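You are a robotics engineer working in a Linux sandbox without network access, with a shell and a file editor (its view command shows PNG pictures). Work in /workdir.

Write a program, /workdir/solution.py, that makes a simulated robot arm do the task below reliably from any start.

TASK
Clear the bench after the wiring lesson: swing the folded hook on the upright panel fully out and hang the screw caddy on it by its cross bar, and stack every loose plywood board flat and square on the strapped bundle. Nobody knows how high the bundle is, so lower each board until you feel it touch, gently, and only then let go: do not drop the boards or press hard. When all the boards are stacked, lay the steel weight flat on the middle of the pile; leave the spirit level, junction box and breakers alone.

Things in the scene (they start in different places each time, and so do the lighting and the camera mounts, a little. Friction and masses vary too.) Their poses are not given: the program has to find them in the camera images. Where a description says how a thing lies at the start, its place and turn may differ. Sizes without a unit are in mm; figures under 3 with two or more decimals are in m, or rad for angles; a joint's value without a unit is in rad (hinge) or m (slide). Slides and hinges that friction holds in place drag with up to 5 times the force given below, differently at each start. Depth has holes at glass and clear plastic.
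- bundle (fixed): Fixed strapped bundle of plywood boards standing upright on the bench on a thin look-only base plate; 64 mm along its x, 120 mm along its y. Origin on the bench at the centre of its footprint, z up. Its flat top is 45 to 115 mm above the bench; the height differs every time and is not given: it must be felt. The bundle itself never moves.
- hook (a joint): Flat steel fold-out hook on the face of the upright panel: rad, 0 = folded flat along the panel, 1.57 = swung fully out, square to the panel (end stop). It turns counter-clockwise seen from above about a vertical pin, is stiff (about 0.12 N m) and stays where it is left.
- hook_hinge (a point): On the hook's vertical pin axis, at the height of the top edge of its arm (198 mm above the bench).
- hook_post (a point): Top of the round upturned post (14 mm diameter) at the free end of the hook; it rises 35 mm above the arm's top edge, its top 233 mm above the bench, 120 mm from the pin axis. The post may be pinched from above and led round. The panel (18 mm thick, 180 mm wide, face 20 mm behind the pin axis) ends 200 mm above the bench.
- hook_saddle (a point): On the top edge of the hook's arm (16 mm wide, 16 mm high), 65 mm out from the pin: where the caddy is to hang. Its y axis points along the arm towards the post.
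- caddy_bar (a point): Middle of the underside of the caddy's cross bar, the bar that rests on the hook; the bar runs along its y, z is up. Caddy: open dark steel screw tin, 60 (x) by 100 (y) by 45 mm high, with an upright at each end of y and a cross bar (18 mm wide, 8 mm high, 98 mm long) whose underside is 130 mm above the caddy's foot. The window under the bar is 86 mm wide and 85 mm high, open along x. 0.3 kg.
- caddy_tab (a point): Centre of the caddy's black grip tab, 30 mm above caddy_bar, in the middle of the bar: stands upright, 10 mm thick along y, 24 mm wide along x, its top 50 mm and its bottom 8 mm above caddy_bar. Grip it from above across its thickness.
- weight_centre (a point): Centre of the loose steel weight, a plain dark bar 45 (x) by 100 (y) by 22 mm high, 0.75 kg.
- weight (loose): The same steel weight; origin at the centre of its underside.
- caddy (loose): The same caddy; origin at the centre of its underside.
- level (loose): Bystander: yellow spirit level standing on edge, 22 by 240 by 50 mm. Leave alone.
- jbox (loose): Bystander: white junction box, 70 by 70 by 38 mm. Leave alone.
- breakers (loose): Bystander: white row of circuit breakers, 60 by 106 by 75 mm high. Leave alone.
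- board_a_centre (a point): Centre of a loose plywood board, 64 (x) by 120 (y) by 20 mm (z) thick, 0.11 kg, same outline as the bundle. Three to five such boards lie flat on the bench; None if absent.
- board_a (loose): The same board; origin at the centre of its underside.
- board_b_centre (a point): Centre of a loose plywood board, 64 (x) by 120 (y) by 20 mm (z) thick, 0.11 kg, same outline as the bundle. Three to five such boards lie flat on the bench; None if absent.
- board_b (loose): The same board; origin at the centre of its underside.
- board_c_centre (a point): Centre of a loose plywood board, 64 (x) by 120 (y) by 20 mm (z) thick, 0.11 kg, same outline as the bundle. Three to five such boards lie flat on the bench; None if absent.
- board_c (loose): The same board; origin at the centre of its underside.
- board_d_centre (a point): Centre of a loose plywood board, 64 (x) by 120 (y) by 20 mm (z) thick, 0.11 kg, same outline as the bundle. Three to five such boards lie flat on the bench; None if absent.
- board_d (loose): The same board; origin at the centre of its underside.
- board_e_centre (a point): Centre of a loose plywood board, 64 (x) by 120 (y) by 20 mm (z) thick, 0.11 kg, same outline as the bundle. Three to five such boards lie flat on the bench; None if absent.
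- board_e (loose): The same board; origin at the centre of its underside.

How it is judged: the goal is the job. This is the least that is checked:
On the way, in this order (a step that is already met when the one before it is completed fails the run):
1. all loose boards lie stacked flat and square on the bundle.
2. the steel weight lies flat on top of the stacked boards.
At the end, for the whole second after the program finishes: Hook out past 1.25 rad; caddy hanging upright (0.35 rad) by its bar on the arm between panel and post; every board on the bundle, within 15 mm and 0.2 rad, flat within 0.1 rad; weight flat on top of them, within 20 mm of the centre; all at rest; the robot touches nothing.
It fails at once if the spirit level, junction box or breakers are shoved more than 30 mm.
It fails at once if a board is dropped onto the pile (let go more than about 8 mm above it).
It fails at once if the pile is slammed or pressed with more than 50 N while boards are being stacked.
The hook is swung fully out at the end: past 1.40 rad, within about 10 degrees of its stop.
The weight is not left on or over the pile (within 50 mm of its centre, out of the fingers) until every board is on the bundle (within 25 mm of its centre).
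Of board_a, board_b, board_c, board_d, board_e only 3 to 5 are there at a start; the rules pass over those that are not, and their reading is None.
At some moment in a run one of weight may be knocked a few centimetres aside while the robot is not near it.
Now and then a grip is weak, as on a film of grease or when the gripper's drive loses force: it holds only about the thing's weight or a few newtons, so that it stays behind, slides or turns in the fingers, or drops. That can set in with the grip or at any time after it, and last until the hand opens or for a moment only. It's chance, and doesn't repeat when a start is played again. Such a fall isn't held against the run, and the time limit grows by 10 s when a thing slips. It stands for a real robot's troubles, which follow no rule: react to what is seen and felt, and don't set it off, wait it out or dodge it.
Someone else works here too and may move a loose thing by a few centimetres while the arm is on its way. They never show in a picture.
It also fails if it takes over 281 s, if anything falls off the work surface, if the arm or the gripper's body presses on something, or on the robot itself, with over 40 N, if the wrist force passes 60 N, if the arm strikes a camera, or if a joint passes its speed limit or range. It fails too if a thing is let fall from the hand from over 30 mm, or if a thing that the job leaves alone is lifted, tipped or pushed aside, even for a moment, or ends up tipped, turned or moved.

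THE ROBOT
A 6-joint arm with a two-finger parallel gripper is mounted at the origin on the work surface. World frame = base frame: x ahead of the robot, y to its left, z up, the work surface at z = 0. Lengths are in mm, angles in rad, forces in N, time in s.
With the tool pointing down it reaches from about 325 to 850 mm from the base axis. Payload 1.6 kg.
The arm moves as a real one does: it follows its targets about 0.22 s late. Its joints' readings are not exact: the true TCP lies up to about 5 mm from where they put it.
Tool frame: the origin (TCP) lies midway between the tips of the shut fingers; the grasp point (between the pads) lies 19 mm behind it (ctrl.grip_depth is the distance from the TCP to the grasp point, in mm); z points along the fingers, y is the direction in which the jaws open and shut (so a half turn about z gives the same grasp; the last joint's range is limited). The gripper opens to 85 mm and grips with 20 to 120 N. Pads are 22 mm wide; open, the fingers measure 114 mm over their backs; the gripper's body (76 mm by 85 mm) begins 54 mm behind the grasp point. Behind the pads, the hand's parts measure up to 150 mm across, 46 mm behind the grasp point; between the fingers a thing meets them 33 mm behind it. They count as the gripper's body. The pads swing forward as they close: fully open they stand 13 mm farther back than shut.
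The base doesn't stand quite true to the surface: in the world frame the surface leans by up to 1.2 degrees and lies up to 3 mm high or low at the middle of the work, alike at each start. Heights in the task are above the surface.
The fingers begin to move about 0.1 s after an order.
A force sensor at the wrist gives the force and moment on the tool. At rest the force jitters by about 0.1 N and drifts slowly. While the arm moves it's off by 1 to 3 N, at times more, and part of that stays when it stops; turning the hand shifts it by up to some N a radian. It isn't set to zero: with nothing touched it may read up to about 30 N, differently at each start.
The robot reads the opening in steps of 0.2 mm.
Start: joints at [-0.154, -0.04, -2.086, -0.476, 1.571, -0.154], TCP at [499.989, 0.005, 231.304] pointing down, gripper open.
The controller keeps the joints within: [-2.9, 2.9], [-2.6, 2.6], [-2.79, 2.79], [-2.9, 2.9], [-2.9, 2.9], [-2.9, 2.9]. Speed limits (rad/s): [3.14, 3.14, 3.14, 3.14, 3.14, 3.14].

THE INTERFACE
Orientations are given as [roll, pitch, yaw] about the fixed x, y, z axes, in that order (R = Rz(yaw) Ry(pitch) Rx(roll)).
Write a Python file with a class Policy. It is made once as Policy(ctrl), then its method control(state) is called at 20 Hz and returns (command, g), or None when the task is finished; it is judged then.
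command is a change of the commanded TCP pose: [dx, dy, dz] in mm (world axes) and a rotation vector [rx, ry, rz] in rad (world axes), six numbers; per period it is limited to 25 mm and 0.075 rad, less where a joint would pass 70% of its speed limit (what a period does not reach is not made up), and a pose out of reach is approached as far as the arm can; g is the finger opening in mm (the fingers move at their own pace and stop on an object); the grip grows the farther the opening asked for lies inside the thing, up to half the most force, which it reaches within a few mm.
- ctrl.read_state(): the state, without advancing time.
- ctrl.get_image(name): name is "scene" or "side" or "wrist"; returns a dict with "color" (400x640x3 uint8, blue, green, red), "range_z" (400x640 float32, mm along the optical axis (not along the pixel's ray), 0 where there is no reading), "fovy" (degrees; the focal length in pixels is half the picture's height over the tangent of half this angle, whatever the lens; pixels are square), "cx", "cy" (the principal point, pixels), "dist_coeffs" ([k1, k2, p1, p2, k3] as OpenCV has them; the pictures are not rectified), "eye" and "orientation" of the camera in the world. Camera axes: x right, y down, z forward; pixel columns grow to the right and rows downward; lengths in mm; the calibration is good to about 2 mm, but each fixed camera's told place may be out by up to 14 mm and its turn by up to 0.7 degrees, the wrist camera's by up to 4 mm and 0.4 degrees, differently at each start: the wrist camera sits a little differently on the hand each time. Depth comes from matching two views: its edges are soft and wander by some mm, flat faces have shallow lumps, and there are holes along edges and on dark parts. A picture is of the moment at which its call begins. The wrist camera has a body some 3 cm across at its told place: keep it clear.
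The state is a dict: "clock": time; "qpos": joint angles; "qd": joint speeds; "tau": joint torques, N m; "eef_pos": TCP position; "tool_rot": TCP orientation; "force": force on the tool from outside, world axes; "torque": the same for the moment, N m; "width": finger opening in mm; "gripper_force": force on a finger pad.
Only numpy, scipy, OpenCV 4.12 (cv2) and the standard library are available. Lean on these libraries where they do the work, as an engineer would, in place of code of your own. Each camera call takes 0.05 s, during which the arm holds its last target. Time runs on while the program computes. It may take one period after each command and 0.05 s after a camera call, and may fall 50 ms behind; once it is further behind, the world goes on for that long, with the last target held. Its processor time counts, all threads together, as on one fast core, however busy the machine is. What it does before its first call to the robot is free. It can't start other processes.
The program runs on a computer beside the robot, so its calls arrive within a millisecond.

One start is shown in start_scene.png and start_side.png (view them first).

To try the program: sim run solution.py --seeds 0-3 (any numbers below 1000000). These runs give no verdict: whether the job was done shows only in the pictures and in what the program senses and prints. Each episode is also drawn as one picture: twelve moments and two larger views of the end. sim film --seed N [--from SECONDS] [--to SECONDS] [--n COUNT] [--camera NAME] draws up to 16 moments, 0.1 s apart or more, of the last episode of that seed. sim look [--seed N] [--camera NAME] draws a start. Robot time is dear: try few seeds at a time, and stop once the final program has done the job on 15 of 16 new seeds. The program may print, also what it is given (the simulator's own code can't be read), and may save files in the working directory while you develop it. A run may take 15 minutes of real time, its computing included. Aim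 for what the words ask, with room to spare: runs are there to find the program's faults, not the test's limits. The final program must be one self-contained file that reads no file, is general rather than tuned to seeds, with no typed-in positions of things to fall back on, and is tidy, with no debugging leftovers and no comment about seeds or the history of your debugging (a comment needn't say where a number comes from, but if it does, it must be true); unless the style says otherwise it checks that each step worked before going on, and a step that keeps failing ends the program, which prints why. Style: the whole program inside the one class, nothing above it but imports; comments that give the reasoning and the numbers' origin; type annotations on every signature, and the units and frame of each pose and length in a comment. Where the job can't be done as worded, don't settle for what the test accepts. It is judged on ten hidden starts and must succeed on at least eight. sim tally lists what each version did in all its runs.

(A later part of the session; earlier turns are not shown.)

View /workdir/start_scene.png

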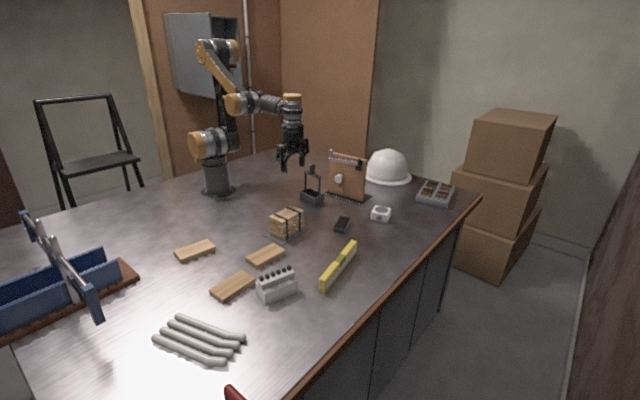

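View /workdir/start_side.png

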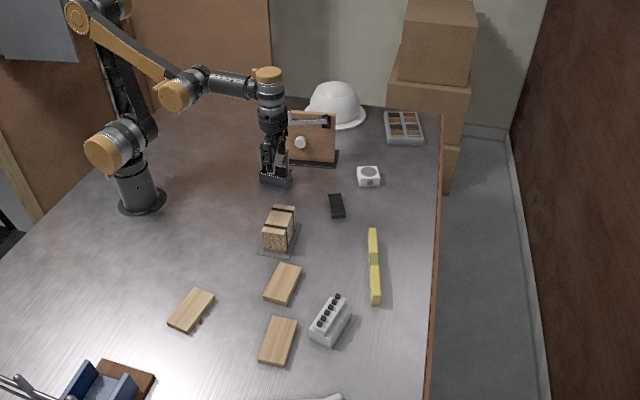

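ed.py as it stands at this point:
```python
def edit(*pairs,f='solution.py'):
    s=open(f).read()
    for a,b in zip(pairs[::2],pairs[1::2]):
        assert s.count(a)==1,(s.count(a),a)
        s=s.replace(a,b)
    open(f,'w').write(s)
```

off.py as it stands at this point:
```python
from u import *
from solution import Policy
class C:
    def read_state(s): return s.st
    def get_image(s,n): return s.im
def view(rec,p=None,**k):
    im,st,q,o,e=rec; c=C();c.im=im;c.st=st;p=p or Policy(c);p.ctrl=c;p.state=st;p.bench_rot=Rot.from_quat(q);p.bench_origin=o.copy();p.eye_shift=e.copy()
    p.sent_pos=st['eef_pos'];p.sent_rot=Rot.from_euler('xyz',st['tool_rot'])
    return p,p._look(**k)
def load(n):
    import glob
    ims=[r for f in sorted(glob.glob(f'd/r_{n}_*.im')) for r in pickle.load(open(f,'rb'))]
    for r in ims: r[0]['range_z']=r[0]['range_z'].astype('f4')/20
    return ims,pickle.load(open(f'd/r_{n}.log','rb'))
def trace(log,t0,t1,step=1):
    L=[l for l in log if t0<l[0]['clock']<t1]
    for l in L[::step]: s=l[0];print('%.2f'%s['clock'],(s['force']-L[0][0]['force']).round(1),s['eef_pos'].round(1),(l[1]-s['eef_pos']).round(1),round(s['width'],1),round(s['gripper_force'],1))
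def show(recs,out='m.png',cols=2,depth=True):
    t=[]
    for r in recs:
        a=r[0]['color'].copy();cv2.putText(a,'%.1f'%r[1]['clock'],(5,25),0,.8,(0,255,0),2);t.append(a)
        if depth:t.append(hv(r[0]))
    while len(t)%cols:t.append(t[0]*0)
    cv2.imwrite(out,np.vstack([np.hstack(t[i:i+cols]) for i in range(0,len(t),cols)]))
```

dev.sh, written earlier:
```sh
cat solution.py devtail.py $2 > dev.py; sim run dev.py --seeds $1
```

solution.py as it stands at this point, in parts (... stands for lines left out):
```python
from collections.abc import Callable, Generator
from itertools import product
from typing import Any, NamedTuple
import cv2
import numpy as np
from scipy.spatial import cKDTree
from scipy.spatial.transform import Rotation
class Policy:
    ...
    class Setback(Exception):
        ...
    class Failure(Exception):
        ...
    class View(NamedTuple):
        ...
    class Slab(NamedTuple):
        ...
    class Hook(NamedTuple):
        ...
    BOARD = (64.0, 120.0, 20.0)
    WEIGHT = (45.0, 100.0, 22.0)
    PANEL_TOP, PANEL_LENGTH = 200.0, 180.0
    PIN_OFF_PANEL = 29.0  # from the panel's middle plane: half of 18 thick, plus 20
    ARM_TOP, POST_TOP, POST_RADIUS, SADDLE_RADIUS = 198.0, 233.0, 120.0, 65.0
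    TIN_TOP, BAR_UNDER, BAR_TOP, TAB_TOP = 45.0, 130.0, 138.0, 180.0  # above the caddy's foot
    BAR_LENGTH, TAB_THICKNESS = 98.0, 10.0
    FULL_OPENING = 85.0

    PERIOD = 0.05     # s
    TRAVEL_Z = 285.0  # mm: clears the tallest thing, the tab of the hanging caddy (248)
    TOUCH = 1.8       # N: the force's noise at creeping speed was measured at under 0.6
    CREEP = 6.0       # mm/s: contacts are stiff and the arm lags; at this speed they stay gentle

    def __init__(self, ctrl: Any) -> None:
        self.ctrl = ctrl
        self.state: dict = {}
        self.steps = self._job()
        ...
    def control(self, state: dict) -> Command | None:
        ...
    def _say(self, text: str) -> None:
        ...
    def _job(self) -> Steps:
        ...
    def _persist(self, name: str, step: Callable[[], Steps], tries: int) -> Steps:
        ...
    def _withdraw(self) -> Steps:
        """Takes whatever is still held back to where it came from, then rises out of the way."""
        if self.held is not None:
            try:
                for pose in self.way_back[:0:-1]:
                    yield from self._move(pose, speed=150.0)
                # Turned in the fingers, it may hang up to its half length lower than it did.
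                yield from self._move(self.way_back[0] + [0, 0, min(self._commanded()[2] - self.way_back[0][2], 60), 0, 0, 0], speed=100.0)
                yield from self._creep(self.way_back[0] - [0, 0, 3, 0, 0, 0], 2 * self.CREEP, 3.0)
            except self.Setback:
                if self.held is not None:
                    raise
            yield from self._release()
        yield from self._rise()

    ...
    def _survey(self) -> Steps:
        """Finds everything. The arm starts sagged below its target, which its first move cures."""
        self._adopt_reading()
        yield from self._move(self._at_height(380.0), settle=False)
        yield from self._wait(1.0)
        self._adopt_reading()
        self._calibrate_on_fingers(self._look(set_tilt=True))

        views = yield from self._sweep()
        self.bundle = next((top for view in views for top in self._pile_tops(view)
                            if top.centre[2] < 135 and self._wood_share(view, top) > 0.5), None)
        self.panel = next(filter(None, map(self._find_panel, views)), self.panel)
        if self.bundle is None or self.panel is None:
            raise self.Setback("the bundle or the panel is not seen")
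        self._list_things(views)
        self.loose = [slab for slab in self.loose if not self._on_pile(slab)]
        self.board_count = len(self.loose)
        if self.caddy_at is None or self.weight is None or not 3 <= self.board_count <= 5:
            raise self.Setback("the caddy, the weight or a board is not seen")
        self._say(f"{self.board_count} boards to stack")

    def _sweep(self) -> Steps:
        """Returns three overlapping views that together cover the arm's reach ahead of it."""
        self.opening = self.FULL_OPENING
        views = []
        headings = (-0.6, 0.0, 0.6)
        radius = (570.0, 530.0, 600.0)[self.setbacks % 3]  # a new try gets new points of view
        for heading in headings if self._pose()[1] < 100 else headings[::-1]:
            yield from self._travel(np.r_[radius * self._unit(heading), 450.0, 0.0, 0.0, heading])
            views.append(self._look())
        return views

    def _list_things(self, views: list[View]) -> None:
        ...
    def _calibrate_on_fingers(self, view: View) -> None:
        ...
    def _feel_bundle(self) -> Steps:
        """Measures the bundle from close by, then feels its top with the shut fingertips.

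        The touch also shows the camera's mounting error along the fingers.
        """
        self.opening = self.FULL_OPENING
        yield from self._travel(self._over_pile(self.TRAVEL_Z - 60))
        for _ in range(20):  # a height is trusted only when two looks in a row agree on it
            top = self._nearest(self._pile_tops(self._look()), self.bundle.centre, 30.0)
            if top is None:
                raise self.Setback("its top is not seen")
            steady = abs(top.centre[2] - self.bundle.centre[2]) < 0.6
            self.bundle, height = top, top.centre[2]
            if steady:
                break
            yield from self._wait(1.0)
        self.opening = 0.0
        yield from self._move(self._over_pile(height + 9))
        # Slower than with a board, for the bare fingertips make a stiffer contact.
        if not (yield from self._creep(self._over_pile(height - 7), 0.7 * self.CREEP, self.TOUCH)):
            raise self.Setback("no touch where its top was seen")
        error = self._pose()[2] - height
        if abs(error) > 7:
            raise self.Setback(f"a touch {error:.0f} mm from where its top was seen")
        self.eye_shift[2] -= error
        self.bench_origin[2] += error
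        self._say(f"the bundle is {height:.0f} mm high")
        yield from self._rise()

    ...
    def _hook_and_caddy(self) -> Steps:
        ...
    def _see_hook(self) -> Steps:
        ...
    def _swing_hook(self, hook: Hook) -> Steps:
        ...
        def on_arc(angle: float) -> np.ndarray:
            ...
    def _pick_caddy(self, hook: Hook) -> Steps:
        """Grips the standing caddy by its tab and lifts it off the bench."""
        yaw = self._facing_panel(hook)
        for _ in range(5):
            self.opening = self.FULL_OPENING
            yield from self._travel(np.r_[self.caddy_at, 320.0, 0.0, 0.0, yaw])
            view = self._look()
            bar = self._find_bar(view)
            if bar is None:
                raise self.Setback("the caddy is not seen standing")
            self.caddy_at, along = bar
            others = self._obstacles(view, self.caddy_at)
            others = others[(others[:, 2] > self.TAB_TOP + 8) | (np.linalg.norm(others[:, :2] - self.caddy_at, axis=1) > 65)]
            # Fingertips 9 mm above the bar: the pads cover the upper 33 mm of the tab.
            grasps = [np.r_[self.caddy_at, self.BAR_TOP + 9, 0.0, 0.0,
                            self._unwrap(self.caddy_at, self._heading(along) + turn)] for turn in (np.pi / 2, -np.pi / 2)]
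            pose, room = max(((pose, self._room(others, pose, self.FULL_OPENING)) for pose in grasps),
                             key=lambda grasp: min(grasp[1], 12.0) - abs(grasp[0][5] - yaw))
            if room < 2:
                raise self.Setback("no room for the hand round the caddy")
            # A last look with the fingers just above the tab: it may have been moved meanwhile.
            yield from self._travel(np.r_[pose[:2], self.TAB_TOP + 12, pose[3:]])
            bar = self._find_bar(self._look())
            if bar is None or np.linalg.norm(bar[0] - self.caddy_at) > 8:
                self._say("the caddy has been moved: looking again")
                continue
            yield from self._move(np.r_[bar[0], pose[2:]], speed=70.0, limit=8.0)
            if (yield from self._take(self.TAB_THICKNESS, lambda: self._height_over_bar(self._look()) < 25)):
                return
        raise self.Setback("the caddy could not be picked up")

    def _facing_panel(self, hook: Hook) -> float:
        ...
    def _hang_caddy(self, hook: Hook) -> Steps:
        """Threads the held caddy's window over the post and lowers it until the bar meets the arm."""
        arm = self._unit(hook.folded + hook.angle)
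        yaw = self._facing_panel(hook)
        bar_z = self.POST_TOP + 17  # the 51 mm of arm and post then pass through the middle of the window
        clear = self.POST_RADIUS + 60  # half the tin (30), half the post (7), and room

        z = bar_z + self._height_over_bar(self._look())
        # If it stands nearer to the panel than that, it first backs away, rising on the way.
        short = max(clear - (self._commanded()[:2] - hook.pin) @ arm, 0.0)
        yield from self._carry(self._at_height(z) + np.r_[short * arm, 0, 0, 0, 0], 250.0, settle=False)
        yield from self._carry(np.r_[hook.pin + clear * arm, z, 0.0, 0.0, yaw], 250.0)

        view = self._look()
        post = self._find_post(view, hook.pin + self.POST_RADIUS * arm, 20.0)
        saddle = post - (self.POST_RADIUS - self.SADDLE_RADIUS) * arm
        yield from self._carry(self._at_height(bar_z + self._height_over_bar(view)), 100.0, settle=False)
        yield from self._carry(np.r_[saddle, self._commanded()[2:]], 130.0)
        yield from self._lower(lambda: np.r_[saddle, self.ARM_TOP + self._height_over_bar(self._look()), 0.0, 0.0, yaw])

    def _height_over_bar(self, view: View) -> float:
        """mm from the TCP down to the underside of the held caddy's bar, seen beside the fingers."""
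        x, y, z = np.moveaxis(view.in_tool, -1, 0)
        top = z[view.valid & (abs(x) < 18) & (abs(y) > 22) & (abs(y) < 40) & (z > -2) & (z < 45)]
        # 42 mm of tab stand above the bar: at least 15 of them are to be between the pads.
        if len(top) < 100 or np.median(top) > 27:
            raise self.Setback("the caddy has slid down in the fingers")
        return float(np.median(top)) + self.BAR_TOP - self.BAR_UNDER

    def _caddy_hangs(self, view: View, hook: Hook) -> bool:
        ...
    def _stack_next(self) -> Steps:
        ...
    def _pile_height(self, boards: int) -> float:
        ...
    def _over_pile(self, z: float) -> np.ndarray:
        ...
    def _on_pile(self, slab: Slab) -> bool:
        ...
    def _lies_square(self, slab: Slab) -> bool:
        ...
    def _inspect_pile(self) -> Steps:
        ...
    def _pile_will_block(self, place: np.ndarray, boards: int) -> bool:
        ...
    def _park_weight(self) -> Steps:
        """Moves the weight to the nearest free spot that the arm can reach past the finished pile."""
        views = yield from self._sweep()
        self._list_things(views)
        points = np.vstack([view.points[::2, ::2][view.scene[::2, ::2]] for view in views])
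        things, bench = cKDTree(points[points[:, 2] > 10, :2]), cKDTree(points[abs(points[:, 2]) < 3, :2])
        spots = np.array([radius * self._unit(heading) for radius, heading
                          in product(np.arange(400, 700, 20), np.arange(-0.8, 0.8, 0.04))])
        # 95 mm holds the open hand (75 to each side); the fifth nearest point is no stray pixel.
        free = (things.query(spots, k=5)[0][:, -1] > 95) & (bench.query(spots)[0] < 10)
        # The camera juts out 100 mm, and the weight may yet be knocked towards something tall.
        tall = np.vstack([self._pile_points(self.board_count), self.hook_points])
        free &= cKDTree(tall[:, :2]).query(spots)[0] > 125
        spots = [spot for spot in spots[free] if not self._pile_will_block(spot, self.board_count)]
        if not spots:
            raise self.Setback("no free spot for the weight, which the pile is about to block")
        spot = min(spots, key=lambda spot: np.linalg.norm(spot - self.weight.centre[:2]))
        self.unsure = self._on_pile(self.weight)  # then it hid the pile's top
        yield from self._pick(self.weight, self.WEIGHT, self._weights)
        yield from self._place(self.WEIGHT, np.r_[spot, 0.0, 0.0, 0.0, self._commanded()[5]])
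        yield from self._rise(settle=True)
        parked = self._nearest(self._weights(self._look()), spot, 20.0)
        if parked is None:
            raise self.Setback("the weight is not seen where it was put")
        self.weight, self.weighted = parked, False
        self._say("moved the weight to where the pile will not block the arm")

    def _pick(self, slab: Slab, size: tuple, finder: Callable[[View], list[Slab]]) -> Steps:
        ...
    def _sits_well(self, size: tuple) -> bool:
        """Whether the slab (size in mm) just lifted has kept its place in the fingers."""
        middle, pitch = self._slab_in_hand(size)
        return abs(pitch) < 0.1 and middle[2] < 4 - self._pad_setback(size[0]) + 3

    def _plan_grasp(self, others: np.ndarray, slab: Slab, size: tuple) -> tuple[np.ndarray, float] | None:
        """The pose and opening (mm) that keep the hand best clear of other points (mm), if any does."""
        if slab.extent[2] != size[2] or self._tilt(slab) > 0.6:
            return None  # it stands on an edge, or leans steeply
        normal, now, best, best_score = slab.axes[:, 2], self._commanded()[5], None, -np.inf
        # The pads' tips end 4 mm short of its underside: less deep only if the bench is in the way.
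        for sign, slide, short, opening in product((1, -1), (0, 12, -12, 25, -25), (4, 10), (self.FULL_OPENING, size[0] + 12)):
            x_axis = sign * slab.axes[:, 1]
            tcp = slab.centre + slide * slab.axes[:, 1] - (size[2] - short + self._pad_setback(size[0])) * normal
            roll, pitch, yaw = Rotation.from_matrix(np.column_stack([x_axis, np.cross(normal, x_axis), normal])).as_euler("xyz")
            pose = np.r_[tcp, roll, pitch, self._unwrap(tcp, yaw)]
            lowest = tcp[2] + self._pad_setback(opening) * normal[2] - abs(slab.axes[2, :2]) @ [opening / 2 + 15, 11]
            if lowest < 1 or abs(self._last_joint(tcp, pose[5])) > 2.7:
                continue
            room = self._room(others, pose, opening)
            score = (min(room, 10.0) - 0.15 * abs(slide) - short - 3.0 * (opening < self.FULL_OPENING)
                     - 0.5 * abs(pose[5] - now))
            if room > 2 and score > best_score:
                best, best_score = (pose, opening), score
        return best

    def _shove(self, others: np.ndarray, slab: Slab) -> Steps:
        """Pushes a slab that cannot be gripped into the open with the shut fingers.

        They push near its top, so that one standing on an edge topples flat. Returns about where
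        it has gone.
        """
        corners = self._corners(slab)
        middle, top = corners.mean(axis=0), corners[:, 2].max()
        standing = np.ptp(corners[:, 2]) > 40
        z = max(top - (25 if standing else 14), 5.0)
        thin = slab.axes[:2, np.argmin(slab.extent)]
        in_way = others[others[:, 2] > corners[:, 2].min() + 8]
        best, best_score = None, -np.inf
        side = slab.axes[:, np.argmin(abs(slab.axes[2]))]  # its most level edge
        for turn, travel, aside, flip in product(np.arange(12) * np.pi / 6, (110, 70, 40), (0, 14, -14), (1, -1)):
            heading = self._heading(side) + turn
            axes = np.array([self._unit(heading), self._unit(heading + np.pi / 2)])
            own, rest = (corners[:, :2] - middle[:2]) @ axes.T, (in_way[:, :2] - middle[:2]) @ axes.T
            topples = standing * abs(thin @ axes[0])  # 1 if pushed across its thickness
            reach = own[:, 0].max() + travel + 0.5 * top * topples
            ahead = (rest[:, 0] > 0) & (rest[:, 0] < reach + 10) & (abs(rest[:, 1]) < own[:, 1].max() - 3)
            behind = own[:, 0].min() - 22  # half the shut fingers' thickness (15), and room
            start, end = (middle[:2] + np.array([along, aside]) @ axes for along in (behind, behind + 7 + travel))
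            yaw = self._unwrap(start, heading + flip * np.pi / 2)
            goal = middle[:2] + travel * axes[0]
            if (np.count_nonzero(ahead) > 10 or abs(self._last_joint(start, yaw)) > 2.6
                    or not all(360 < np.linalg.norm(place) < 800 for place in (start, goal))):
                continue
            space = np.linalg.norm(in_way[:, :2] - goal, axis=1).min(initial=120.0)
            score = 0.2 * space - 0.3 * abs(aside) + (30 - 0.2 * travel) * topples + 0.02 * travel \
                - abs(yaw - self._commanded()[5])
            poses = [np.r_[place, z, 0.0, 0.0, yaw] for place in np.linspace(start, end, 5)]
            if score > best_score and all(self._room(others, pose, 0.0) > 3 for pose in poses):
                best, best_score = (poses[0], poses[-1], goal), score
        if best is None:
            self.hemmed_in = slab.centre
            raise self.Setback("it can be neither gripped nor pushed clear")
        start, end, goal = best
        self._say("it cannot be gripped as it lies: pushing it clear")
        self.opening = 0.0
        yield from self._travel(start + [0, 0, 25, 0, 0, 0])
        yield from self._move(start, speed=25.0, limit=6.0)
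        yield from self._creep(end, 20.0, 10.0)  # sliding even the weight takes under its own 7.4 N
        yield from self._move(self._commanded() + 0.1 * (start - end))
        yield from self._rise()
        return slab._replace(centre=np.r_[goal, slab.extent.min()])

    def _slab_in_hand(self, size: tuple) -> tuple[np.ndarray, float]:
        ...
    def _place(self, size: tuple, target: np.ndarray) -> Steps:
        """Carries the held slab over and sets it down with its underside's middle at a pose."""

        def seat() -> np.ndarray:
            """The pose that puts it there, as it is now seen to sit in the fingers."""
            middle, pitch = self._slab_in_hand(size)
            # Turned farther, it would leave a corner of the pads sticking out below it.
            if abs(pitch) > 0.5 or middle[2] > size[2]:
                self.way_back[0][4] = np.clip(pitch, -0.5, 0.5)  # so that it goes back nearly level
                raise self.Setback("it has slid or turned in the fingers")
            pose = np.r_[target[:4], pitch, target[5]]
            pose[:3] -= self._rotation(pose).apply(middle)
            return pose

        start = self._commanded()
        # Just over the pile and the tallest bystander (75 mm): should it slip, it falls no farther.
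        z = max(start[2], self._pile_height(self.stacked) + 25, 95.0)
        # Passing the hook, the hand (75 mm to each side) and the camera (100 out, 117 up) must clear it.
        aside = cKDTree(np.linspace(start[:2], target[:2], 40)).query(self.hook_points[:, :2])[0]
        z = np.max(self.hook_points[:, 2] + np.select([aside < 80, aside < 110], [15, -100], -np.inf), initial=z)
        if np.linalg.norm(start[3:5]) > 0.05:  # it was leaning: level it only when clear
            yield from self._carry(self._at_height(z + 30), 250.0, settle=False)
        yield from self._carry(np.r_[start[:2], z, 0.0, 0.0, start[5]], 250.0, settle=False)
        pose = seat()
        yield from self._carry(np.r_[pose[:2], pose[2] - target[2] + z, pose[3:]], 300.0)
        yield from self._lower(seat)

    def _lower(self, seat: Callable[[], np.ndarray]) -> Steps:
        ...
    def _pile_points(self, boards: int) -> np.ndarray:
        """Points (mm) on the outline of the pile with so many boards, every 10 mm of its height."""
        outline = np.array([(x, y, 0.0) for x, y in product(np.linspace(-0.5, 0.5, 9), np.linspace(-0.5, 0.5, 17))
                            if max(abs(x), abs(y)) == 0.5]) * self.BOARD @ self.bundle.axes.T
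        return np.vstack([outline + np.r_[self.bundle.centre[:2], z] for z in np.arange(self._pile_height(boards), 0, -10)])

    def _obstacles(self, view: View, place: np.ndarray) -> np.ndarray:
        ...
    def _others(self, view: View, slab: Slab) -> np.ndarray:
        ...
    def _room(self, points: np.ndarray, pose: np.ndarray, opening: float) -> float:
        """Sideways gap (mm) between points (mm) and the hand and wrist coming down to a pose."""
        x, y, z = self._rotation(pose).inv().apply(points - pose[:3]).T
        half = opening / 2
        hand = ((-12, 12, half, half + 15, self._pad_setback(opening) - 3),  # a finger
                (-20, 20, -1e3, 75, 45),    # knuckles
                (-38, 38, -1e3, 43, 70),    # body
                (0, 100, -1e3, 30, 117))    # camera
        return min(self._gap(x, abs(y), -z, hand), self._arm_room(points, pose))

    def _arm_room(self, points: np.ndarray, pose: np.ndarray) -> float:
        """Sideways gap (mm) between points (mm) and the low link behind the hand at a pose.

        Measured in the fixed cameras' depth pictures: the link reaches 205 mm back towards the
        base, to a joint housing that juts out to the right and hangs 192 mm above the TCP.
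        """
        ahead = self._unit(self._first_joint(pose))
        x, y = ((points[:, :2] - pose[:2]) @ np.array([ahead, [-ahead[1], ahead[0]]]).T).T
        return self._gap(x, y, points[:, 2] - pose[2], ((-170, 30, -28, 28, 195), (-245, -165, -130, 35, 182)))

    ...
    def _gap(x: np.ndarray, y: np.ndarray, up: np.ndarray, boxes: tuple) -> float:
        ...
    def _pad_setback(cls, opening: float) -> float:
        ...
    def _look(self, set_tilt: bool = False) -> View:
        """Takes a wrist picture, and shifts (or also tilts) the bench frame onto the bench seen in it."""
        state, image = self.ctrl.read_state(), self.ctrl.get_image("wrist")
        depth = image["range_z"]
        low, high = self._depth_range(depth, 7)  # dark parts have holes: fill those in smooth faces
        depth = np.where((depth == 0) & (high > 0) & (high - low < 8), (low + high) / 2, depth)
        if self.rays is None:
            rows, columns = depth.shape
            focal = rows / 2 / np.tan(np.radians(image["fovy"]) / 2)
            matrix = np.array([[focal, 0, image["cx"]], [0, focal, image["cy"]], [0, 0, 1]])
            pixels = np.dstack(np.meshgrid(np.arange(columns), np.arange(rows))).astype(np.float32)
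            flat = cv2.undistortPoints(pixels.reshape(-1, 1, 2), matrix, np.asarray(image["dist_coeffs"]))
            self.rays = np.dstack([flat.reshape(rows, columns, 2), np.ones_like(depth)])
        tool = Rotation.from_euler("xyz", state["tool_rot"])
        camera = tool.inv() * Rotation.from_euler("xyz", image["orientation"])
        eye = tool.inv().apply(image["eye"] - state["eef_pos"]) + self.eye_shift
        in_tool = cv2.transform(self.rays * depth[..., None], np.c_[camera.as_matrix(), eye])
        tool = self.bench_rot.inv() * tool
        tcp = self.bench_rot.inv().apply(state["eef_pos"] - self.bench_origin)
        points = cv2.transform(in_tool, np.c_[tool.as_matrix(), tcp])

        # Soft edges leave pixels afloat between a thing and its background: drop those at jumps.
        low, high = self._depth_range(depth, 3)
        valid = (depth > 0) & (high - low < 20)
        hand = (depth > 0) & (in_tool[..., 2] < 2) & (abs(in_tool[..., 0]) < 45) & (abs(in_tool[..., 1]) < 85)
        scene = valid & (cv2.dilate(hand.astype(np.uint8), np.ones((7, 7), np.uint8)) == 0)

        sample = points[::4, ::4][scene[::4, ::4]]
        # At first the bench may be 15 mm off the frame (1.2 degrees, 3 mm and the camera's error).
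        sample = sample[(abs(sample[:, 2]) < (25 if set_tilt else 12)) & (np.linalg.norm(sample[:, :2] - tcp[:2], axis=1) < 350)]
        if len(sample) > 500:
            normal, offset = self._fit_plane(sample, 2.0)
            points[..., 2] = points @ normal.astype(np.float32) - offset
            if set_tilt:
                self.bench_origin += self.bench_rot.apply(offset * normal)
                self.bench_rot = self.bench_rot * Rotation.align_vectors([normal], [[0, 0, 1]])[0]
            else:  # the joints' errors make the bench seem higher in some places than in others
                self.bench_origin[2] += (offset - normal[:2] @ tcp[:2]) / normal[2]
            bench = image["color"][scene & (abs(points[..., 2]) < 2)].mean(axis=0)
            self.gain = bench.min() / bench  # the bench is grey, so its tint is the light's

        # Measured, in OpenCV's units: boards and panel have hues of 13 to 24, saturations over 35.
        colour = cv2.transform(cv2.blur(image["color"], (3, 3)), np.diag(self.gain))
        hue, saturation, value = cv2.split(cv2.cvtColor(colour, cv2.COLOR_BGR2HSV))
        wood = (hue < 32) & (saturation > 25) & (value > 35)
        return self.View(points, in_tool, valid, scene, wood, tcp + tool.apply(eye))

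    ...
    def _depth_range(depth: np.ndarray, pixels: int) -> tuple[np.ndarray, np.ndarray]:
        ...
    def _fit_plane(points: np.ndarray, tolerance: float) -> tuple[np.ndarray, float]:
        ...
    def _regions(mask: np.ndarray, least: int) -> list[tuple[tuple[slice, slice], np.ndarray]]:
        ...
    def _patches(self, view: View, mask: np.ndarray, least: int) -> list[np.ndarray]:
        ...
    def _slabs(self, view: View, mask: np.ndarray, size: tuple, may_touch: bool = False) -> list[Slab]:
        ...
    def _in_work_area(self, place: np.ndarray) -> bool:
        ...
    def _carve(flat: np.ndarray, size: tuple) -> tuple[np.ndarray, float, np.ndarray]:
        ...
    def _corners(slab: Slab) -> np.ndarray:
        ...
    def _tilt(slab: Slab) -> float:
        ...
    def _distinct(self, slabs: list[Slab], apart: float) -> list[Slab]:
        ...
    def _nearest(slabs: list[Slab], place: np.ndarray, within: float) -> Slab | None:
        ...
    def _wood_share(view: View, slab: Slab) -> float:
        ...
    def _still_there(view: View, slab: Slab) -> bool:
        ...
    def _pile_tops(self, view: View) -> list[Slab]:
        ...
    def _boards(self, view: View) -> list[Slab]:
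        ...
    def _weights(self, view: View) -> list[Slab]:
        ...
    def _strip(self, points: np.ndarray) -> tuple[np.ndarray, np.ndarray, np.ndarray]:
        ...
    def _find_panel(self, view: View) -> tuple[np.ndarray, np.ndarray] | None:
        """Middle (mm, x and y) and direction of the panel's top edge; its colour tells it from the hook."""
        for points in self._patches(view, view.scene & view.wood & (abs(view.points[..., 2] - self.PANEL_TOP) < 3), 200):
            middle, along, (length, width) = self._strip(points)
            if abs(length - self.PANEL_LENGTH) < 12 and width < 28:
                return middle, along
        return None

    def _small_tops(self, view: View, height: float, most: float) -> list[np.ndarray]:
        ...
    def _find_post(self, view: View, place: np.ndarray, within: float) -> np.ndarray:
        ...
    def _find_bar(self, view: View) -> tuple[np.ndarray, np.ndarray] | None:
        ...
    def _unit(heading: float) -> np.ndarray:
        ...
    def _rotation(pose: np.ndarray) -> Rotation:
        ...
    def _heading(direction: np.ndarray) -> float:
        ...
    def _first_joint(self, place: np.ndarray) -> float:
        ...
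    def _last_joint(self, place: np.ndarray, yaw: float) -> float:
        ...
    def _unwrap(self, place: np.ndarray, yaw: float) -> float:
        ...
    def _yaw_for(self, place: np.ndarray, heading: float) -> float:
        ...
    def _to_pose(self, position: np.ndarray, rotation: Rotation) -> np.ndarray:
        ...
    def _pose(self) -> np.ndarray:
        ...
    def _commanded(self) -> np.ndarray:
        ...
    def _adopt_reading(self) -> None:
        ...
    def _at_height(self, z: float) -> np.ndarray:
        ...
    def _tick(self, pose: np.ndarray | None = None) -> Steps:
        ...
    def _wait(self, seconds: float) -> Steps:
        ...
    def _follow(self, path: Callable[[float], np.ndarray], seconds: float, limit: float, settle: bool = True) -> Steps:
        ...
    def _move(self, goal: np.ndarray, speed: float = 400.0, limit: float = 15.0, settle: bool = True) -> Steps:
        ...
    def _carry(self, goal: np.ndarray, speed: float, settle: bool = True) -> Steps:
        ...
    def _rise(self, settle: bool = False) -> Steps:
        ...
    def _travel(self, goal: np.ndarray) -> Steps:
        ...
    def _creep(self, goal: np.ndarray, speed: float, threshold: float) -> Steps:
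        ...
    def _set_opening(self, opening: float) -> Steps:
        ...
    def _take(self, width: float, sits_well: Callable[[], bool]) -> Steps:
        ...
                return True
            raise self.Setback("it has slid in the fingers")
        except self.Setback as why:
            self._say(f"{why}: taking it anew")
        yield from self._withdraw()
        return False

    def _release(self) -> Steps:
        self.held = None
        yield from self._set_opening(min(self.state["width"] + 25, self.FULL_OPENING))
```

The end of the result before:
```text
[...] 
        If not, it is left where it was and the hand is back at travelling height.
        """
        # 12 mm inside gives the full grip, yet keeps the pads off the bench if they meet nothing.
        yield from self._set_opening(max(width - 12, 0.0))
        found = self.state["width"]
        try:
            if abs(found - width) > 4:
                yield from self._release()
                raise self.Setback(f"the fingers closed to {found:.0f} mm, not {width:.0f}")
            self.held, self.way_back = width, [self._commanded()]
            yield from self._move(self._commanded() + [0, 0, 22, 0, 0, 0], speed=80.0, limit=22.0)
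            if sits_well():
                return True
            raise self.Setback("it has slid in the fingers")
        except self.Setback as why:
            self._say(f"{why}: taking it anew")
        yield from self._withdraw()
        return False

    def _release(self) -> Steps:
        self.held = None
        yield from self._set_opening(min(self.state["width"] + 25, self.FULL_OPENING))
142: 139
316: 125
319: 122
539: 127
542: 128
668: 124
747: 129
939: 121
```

```bash
cd /workdir; python3 - <<'E'
from ed import edit
edit('''        # 42 mm of tab stand above the bar: at least 15 of them are to be between the pads.
        if len(top) < 100 or np.median(top) > 27:
            raise self.Setback("the caddy has slid down in the fingers")
''','''        if len(top) < 100:
            raise self.Setback("the caddy is not seen in the fingers")
''',
'''            if (yield from self._take(self.TAB''','''            # Gripped so, the bar's underside is 17 mm below the TCP; much more means that it slid.
            if (yield from self._take(self.TAB''',
'''                yield from self._move(self.way_back[0] + [0, 0, min(self._commanded()[2] - self.way_back[0][2], 60), 0, 0, 0], speed=100.0)
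                yield from self._creep(self.way_back[0] - [0, 0, 3, 0, 0, 0], 2 * self.CREEP, 3.0)
''','''                origin = self.way_back[0]
                above = min(self._commanded()[2] - origin[2], 60.0)
                yield from self._move(origin + [0, 0, above, 0, 0, 0], speed=100.0)
                yield from self._creep(origin - [0, 0, 3, 0, 0, 0], 2 * self.CREEP, 3.0)
''',
'''            others = others[(others[:, 2] > self.TAB_TOP + 8) | (np.linalg.norm(others[:, :2] - self.caddy_at, axis=1) > 65)]
''','''            apart = np.linalg.norm(others[:, :2] - self.caddy_at, axis=1) > 65  # the tin's half diagonal is 58
            others = others[apart | (others[:, 2] > self.TAB_TOP + 8)]
''',
'''            grasps = [np.r_[self.caddy_at, self.BAR_TOP + 9, 0.0, 0.0,
                            self._unwrap(self.caddy_at, self._heading(along) + turn)] for turn in (np.pi / 2, -np.pi / 2)]
''','''            yaws = [self._unwrap(self.caddy_at, self._heading(along) + turn) for turn in (np.pi / 2, -np.pi / 2)]
            grasps = [np.r_[self.caddy_at, self.BAR_TOP + 9, 0.0, 0.0, across] for across in yaws]
''',
'''        yield from self._lower(lambda: np.r_[saddle, self.ARM_TOP + self._height_over_bar(self._look()), 0.0, 0.0, yaw])
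''','''        yield from self._lower(
            lambda: np.r_[saddle, self.ARM_TOP + self._height_over_bar(self._look()), 0.0, 0.0, yaw])
''',
'''        for sign, slide, short, opening in product((1, -1), (0, 12, -12, 25, -25), (4, 10), (self.FULL_OPENING, size[0] + 12)):
''','''        # A grip off its middle, or narrower jaws, are scored down and so serve only where room is short.
        for sign, slide, short, opening in product((1, -1), (0, 12, -12, 25, -25), (4, 10),
                                                   (self.FULL_OPENING, size[0] + 12)):
''',
'''            roll, pitch, yaw = Rotation.from_matrix(np.column_stack([x_axis, np.cross(normal, x_axis), normal])).as_euler("xyz")
''','''            frame = np.column_stack([x_axis, np.cross(normal, x_axis), normal])
            roll, pitch, yaw = Rotation.from_matrix(frame).as_euler("xyz")
''',
'''        return np.vstack([outline + np.r_[self.bundle.centre[:2], z] for z in np.arange(self._pile_height(boards), 0, -10)])
''','''        heights = np.arange(self._pile_height(boards), 0, -10)
        return np.vstack([outline + np.r_[self.bundle.centre[:2], z] for z in heights])
''',
'''        sample = sample[(abs(sample[:, 2]) < (25 if set_tilt else 12)) & (np.linalg.norm(sample[:, :2] - tcp[:2], axis=1) < 350)]
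''','''        sample = sample[abs(sample[:, 2]) < (25 if set_tilt else 12)]
        sample = sample[np.linalg.norm(sample[:, :2] - tcp[:2], axis=1) < 350]
''',
'''        for points in self._patches(view, view.scene & view.wood & (abs(view.points[..., 2] - self.PANEL_TOP) < 3), 200):
''','''        at_top = abs(view.points[..., 2] - self.PANEL_TOP) < 3
        for points in self._patches(view, view.scene & view.wood & at_top, 200):
''',
"measured at under 0.6","measured at under 1",
"hangs 192 mm above the TCP.","hangs about 190 mm above the TCP.\n        The boxes below begin some 10 mm lower than these parts do.",
'''        views = yield from self._sweep()
        self.bundle = next(''','''        views = yield from self._sweep()
        # The bundle is the one raised, board-sized face of wood: 115 mm high at most, plus a margin.
        self.bundle = next(''',
'''        """Returns three overlapping views that together cover the arm's reach ahead of it."""''',
'''        """Returns three overlapping views that together cover the bench ahead of the robot.

        From 450 mm up, a view takes in the bench from about 350 to 850 mm off the base axis.
        """''',
'''        self.opening = 0.0
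        yield from self._move(self._over_pile(height + 9))''','''        self.opening = 0.0
        # The camera's told place may be 4 mm out, so the touch is sought well to either side.
        yield from self._move(self._over_pile(height + 9))''',
'''            space = np.linalg.norm(in_way''','''            # Best is a central push that topples it, or ends far from everything, with little turning.
            space = np.linalg.norm(in_way''',
'''        return abs(pitch) < 0.1 and middle[2] < 4 - self._pad_setback(size[0]) + 3''',
'''        slid = middle[2] + self._pad_setback(size[0]) - 4  # mm; the pads' tips were 4 short of its underside
        return abs(pitch) < 0.1 and slid < 3''',
'''        half = opening / 2
        hand = (''','''        half = opening / 2
        # The task's sizes of the hand, each part begun a little lower than it truly is.
        hand = (''',
'''        """Steps" placeholder''' if 0 else '''    def _release(self) -> Steps:
''','''    def _release(self) -> Steps:
        """Opens the fingers clear of what they hold."""
''')
E
grep -n "slid < 3" -B6 solution.py | head; python3 -c "
from off import *
p=Policy(None);print(p._room(np.zeros((0,3)),np.array([500,0,0,0,0,0.]),85))"
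sed 's/PLAN_HERE/{(64,1):100,(64,3):88}/' inj.py > i1.py;  sh dev.sh 11-13 i1.py
```

```text
535-        raise self.Setback("it could not be picked up")
536-
537-    def _sits_well(self, size: tuple) -> bool:
538-        """Whether the slab (size in mm) just lifted has kept its place in the fingers."""
539-        middle, pitch = self._slab_in_hand(size)
540-        slid = middle[2] + self._pad_setback(size[0]) - 4  # mm; the pads' tips were 4 short of its underside
541:        return abs(pitch) < 0.1 and slid < 3
99.0
seed 11: ran (172.27 s, 0.87 s of it while the program computed)
  peaks (forces smoothed over 0.04 s; joint_speed as a share of its limit): {'wrist_N': 15.42, 'joint_speed': 0.52}; upsets: ['weight knocked at 30.2 s']
  printed:
       7.5 s  4 boards to stack
      39.6 s  the hook is out at 1.56 rad and the caddy hangs on it
      46.0 s  the bundle is 55 mm high
    INJECT (64.0, 1) 55.5 89
      56.2 s  stacking: it slipped out of the fingers
      80.2 s  board 1 lies on the pile
    INJECT (64.0, 3) 89.6 74
      90.2 s  stacking: it slipped out of the fingers
     113.0 s  board 2 lies on the pile
     129.4 s  board 3 lies on the pile
     145.9 s  board 4 lies on the pile
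     168.7 s  the weight lies on the pile
     170.8 s  the hook is out at 1.56 rad and the caddy hangs on it
     170.8 s  done
    saved d/r_22560398
seed 12: ran (182.57 s, 0.62 s of it while the program computed)
  peaks (forces smoothed over 0.04 s; joint_speed as a share of its limit): {'wrist_N': 17.17, 'joint_speed': 0.51}; upsets: ['weight knocked at 11.3 s']
  printed:
       7.6 s  3 boards to stack
      39.2 s  the hook is out at 1.56 rad and the caddy hangs on it
      46.7 s  the bundle is 69 mm high
    INJECT (64.0, 1) 56.3 87
      57.0 s  stacking: it slipped out of the fingers
      68.5 s  it cannot be gripped as it lies: pushing it clear
      83.5 s  it cannot be gripped as it lies: pushing it clear
     105.3 s  board 1 lies on the pile
    INJECT (64.0, 3) 115.3 81
     116.0 s  stacking: it slipped out of the fingers
     138.9 s  board 2 lies on the pile
     155.4 s  board 3 lies on the pile
     178.7 s  the weight lies on the pile
     181.1 s  the hook is out at 1.55 rad and the caddy hangs on it
     181.1 s  done
    saved d/r_22559616
seed 13: ran (172.04 s, 0.99 s of it while the program computed)
  peaks (forces smoothed over 0.04 s; joint_speed as a share of its limit): {'wrist_N': 15.8, 'joint_speed': 0.49}; upsets: ['weight knocked at 56.9 s', 'board_a was moved 32 mm at 82.8 s']
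  printed:
       7.5 s  4 boards to stack
      39.0 s  the hook is out at 1.55 rad and the caddy hangs on it
      45.8 s  the bundle is 50 mm high
    INJECT (64.0, 1) 54.7 94
      55.4 s  stacking: it slipped out of the fingers
      79.9 s  board 1 lies on the pile
    INJECT (64.0, 3) 88.8 75
      89.4 s  stacking: it has slid or turned in the fingers
     112.8 s  board 2 lies on the pile
     128.9 s  board 3 lies on the pile
     145.2 s  board 4 lies on the pile
     168.3 s  the weight lies on the pile
     170.5 s  the hook is out at 1.55 rad and the caddy hangs on it
     170.5 s  done
    saved d/r_22559207
seed 11 drawn, picture: /workdir/pics/film_20_11.png
seed 12 drawn, picture: /workdir/pics/film_20_12.png
seed 13 drawn, picture: /workdir/pics/film_20_13.png
3 run
```

```bash
cd /workdir; md5sum solution.py; sim run solution.py --seeds 100-103 | tee f1.txt; sim run solution.py --seeds 104-107 | tee f2.txt
```

```text
27186cd33b49a618d426abea725af485  solution.py
seed 100: ran (175.56 s, 0.66 s of it while the program computed)
  peaks (forces smoothed over 0.04 s; joint_speed as a share of its limit): {'wrist_N': 16.61, 'joint_speed': 0.59}; upsets: ['weight knocked at 19.3 s']
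  printed:
       7.5 s  5 boards to stack
      39.1 s  the hook is out at 1.56 rad and the caddy hangs on it
      45.8 s  the bundle is 113 mm high
      60.6 s  board 1 lies on the pile
      75.4 s  board 2 lies on the pile
      90.3 s  board 3 lies on the pile
     115.7 s  moved the weight to where the pile will not block the arm
     134.3 s  board 4 lies on the pile
     151.2 s  board 5 lies on the pile
     172.4 s  the weight lies on the pile
     174.2 s  the hook is out at 1.57 rad and the caddy hangs on it
     174.2 s  done
seed 101: ran (120.5 s, 0.4 s of it while the program computed)
  peaks (forces smoothed over 0.04 s; joint_speed as a share of its limit): {'wrist_N': 16.48, 'joint_speed': 0.49}; upsets: ['weight knocked at 32.3 s']
  printed:
       7.6 s  3 boards to stack
      40.8 s  the hook is out at 1.57 rad and the caddy hangs on it
      48.0 s  the bundle is 65 mm high
      62.8 s  board 1 lies on the pile
      78.3 s  board 2 lies on the pile
      94.1 s  board 3 lies on the pile
     116.8 s  the weight lies on the pile
     119.2 s  the hook is out at 1.57 rad and the caddy hangs on it
     119.2 s  done
seed 102: ran (205.68 s, 1.03 s of it while the program computed)
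  peaks (forces smoothed over 0.04 s; joint_speed as a share of its limit): {'wrist_N': 16.98, 'joint_speed': 0.58}; upsets: ['board_a was moved 26 mm at 43.2 s', 'weight knocked at 55.1 s']
  printed:
       7.5 s  5 boards to stack
      39.9 s  the hook is out at 1.56 rad and the caddy hangs on it
      45.8 s  the bundle is 93 mm high
      47.9 s  stacking: it can be neither gripped nor pushed clear
      59.9 s  it cannot be gripped as it lies: pushing it clear
      87.0 s  board 1 lies on the pile
     101.2 s  board 2 lies on the pile
     108.2 s  it slipped out of the fingers: taking it anew
     123.1 s  board 3 lies on the pile
     139.2 s  board 4 lies on the pile
     163.8 s  moved the weight to where the pile will not block the arm
     180.7 s  board 5 lies on the pile
     202.4 s  the weight lies on the pile
     204.3 s  the hook is out at 1.56 rad and the caddy hangs on it
     204.3 s  done
seed 103: ran (119.53 s, 0.33 s of it while the program computed)
  peaks (forces smoothed over 0.04 s; joint_speed as a share of its limit): {'wrist_N': 19.09, 'joint_speed': 0.44}; upsets: ['weight knocked at 35.3 s', 'board_b was moved 18 mm at 44.1 s']
  printed:
       7.5 s  3 boards to stack
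      41.0 s  the hook is out at 1.57 rad and the caddy hangs on it
      47.5 s  the bundle is 105 mm high
      62.5 s  board 1 lies on the pile
      77.0 s  board 2 lies on the pile
      93.1 s  board 3 lies on the pile
     116.3 s  the weight lies on the pile
     118.2 s  the hook is out at 1.57 rad and the caddy hangs on it
     118.2 s  done
seed 100 drawn, picture: /workdir/pics/film_24_100.png
seed 101 drawn, picture: /workdir/pics/film_24_101.png
seed 102 drawn, picture: /workdir/pics/film_24_102.png
seed 103 drawn, picture: /workdir/pics/film_24_103.png
4 run
seed 104: ran (230.73 s, 0.78 s of it while the program computed)
  peaks (forces smoothed over 0.04 s; joint_speed as a share of its limit): {'wrist_N': 22.76, 'joint_speed': 0.6}; upsets: ['weight knocked at 29.8 s']
  printed:
       7.5 s  5 boards to stack
      40.5 s  the hook is out at 1.56 rad and the caddy hangs on it
      47.3 s  the bundle is 71 mm high
      61.9 s  board 1 lies on the pile
      76.1 s  board 2 lies on the pile
      91.1 s  board 3 lies on the pile
     100.7 s  it slipped out of the fingers: taking it anew
     116.0 s  board 4 lies on the pile
     132.4 s  board 5 lies on the pile
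     150.0 s  it has slid in the fingers: taking it anew
     162.2 s  stacking: bumped into something with 13 N
     189.1 s  stacking: bumped into something with 16 N
     224.4 s  the weight lies on the pile
     229.4 s  the hook is out at 1.56 rad and the caddy hangs on it
     229.4 s  done
seed 105: ran (139.69 s, 0.39 s of it while the program computed)
  peaks (forces smoothed over 0.04 s; joint_speed as a share of its limit): {'wrist_N': 15.96, 'joint_speed': 0.51}; upsets: ['weight knocked at 47.3 s', 'board_a was moved 29 mm at 85.2 s']
  printed:
       7.6 s  4 boards to stack
      39.2 s  the hook is out at 1.54 rad and the caddy hangs on it
      46.2 s  the bundle is 72 mm high
      60.8 s  board 1 lies on the pile
      67.9 s  it slipped out of the fingers: taking it anew
      82.1 s  board 2 lies on the pile
      96.9 s  board 3 lies on the pile
     113.7 s  board 4 lies on the pile
     136.4 s  the weight lies on the pile
     138.3 s  the hook is out at 1.56 rad and the caddy hangs on it
     138.3 s  done
seed 106: stopped at 291.01 s: out of time (291.01 s, 0.72 s of it while the program computed)
  peaks (forces smoothed over 0.04 s; joint_speed as a share of its limit): {'wrist_N': 15.34, 'joint_speed': 0.44}; upsets: ['weight knocked at 52.4 s']
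  printed:
       7.6 s  3 boards to stack
      38.8 s  the hook is out at 1.56 rad and the caddy hangs on it
      45.6 s  the bundle is 113 mm high
      60.2 s  board 1 lies on the pile
      75.5 s  board 2 lies on the pile
      91.8 s  board 3 lies on the pile
     106.8 s  it slipped out of the fingers: taking it anew
     114.1 s  it has slid in the fingers: taking it anew
     124.2 s  it has slid in the fingers: taking it anew
     134.2 s  it has slid in the fingers: taking it anew
     144.2 s  it has slid in the fingers: taking it anew
     154.3 s  it has slid in the fingers: taking it anew
     158.5 s  stacking: it could not be picked up
     174.8 s  it has slid in the fingers: taking it anew
     184.8 s  it has slid in the fingers: taking it anew
     194.7 s  it has slid in the fingers: taking it anew
     204.7 s  it has slid in the fingers: taking it anew
     214.8 s  it has slid in the fingers: taking it anew
     224.8 s  it has slid in the fingers: taking it anew
     229.0 s  stacking: it could not be picked up
     245.6 s  it has slid in the fingers: taking it anew
     255.7 s  it has slid in the fingers: taking it anew
     265.7 s  it has slid in the fingers: taking it anew
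     275.7 s  it has slid in the fingers: taking it anew
     285.7 s  it has slid in the fingers: taking it anew
seed 107: ran (139.98 s, 0.38 s of it while the program computed)
  peaks (forces smoothed over 0.04 s; joint_speed as a share of its limit): {'wrist_N': 19.34, 'joint_speed': 0.5}; upsets: ['weight knocked at 18.9 s']
  printed:
       7.6 s  4 boards to stack
      38.4 s  the hook is out at 1.56 rad and the caddy hangs on it
      44.6 s  the bundle is 79 mm high
      59.2 s  board 1 lies on the pile
      74.1 s  board 2 lies on the pile
      90.3 s  board 3 lies on the pile
     107.3 s  board 4 lies on the pile
     122.0 s  it slipped out of the fingers: taking it anew
     136.8 s  the weight lies on the pile
     138.6 s  the hook is out at 1.56 rad and the caddy hangs on it
     138.6 s  done
seed 104 drawn, picture: /workdir/pics/film_28_104.png
seed 105 drawn, picture: /workdir/pics/film_28_105.png
seed 106 drawn, picture: /workdir/pics/film_28_106.png
seed 107 drawn, picture: /workdir/pics/film_28_107.png
4 run
```

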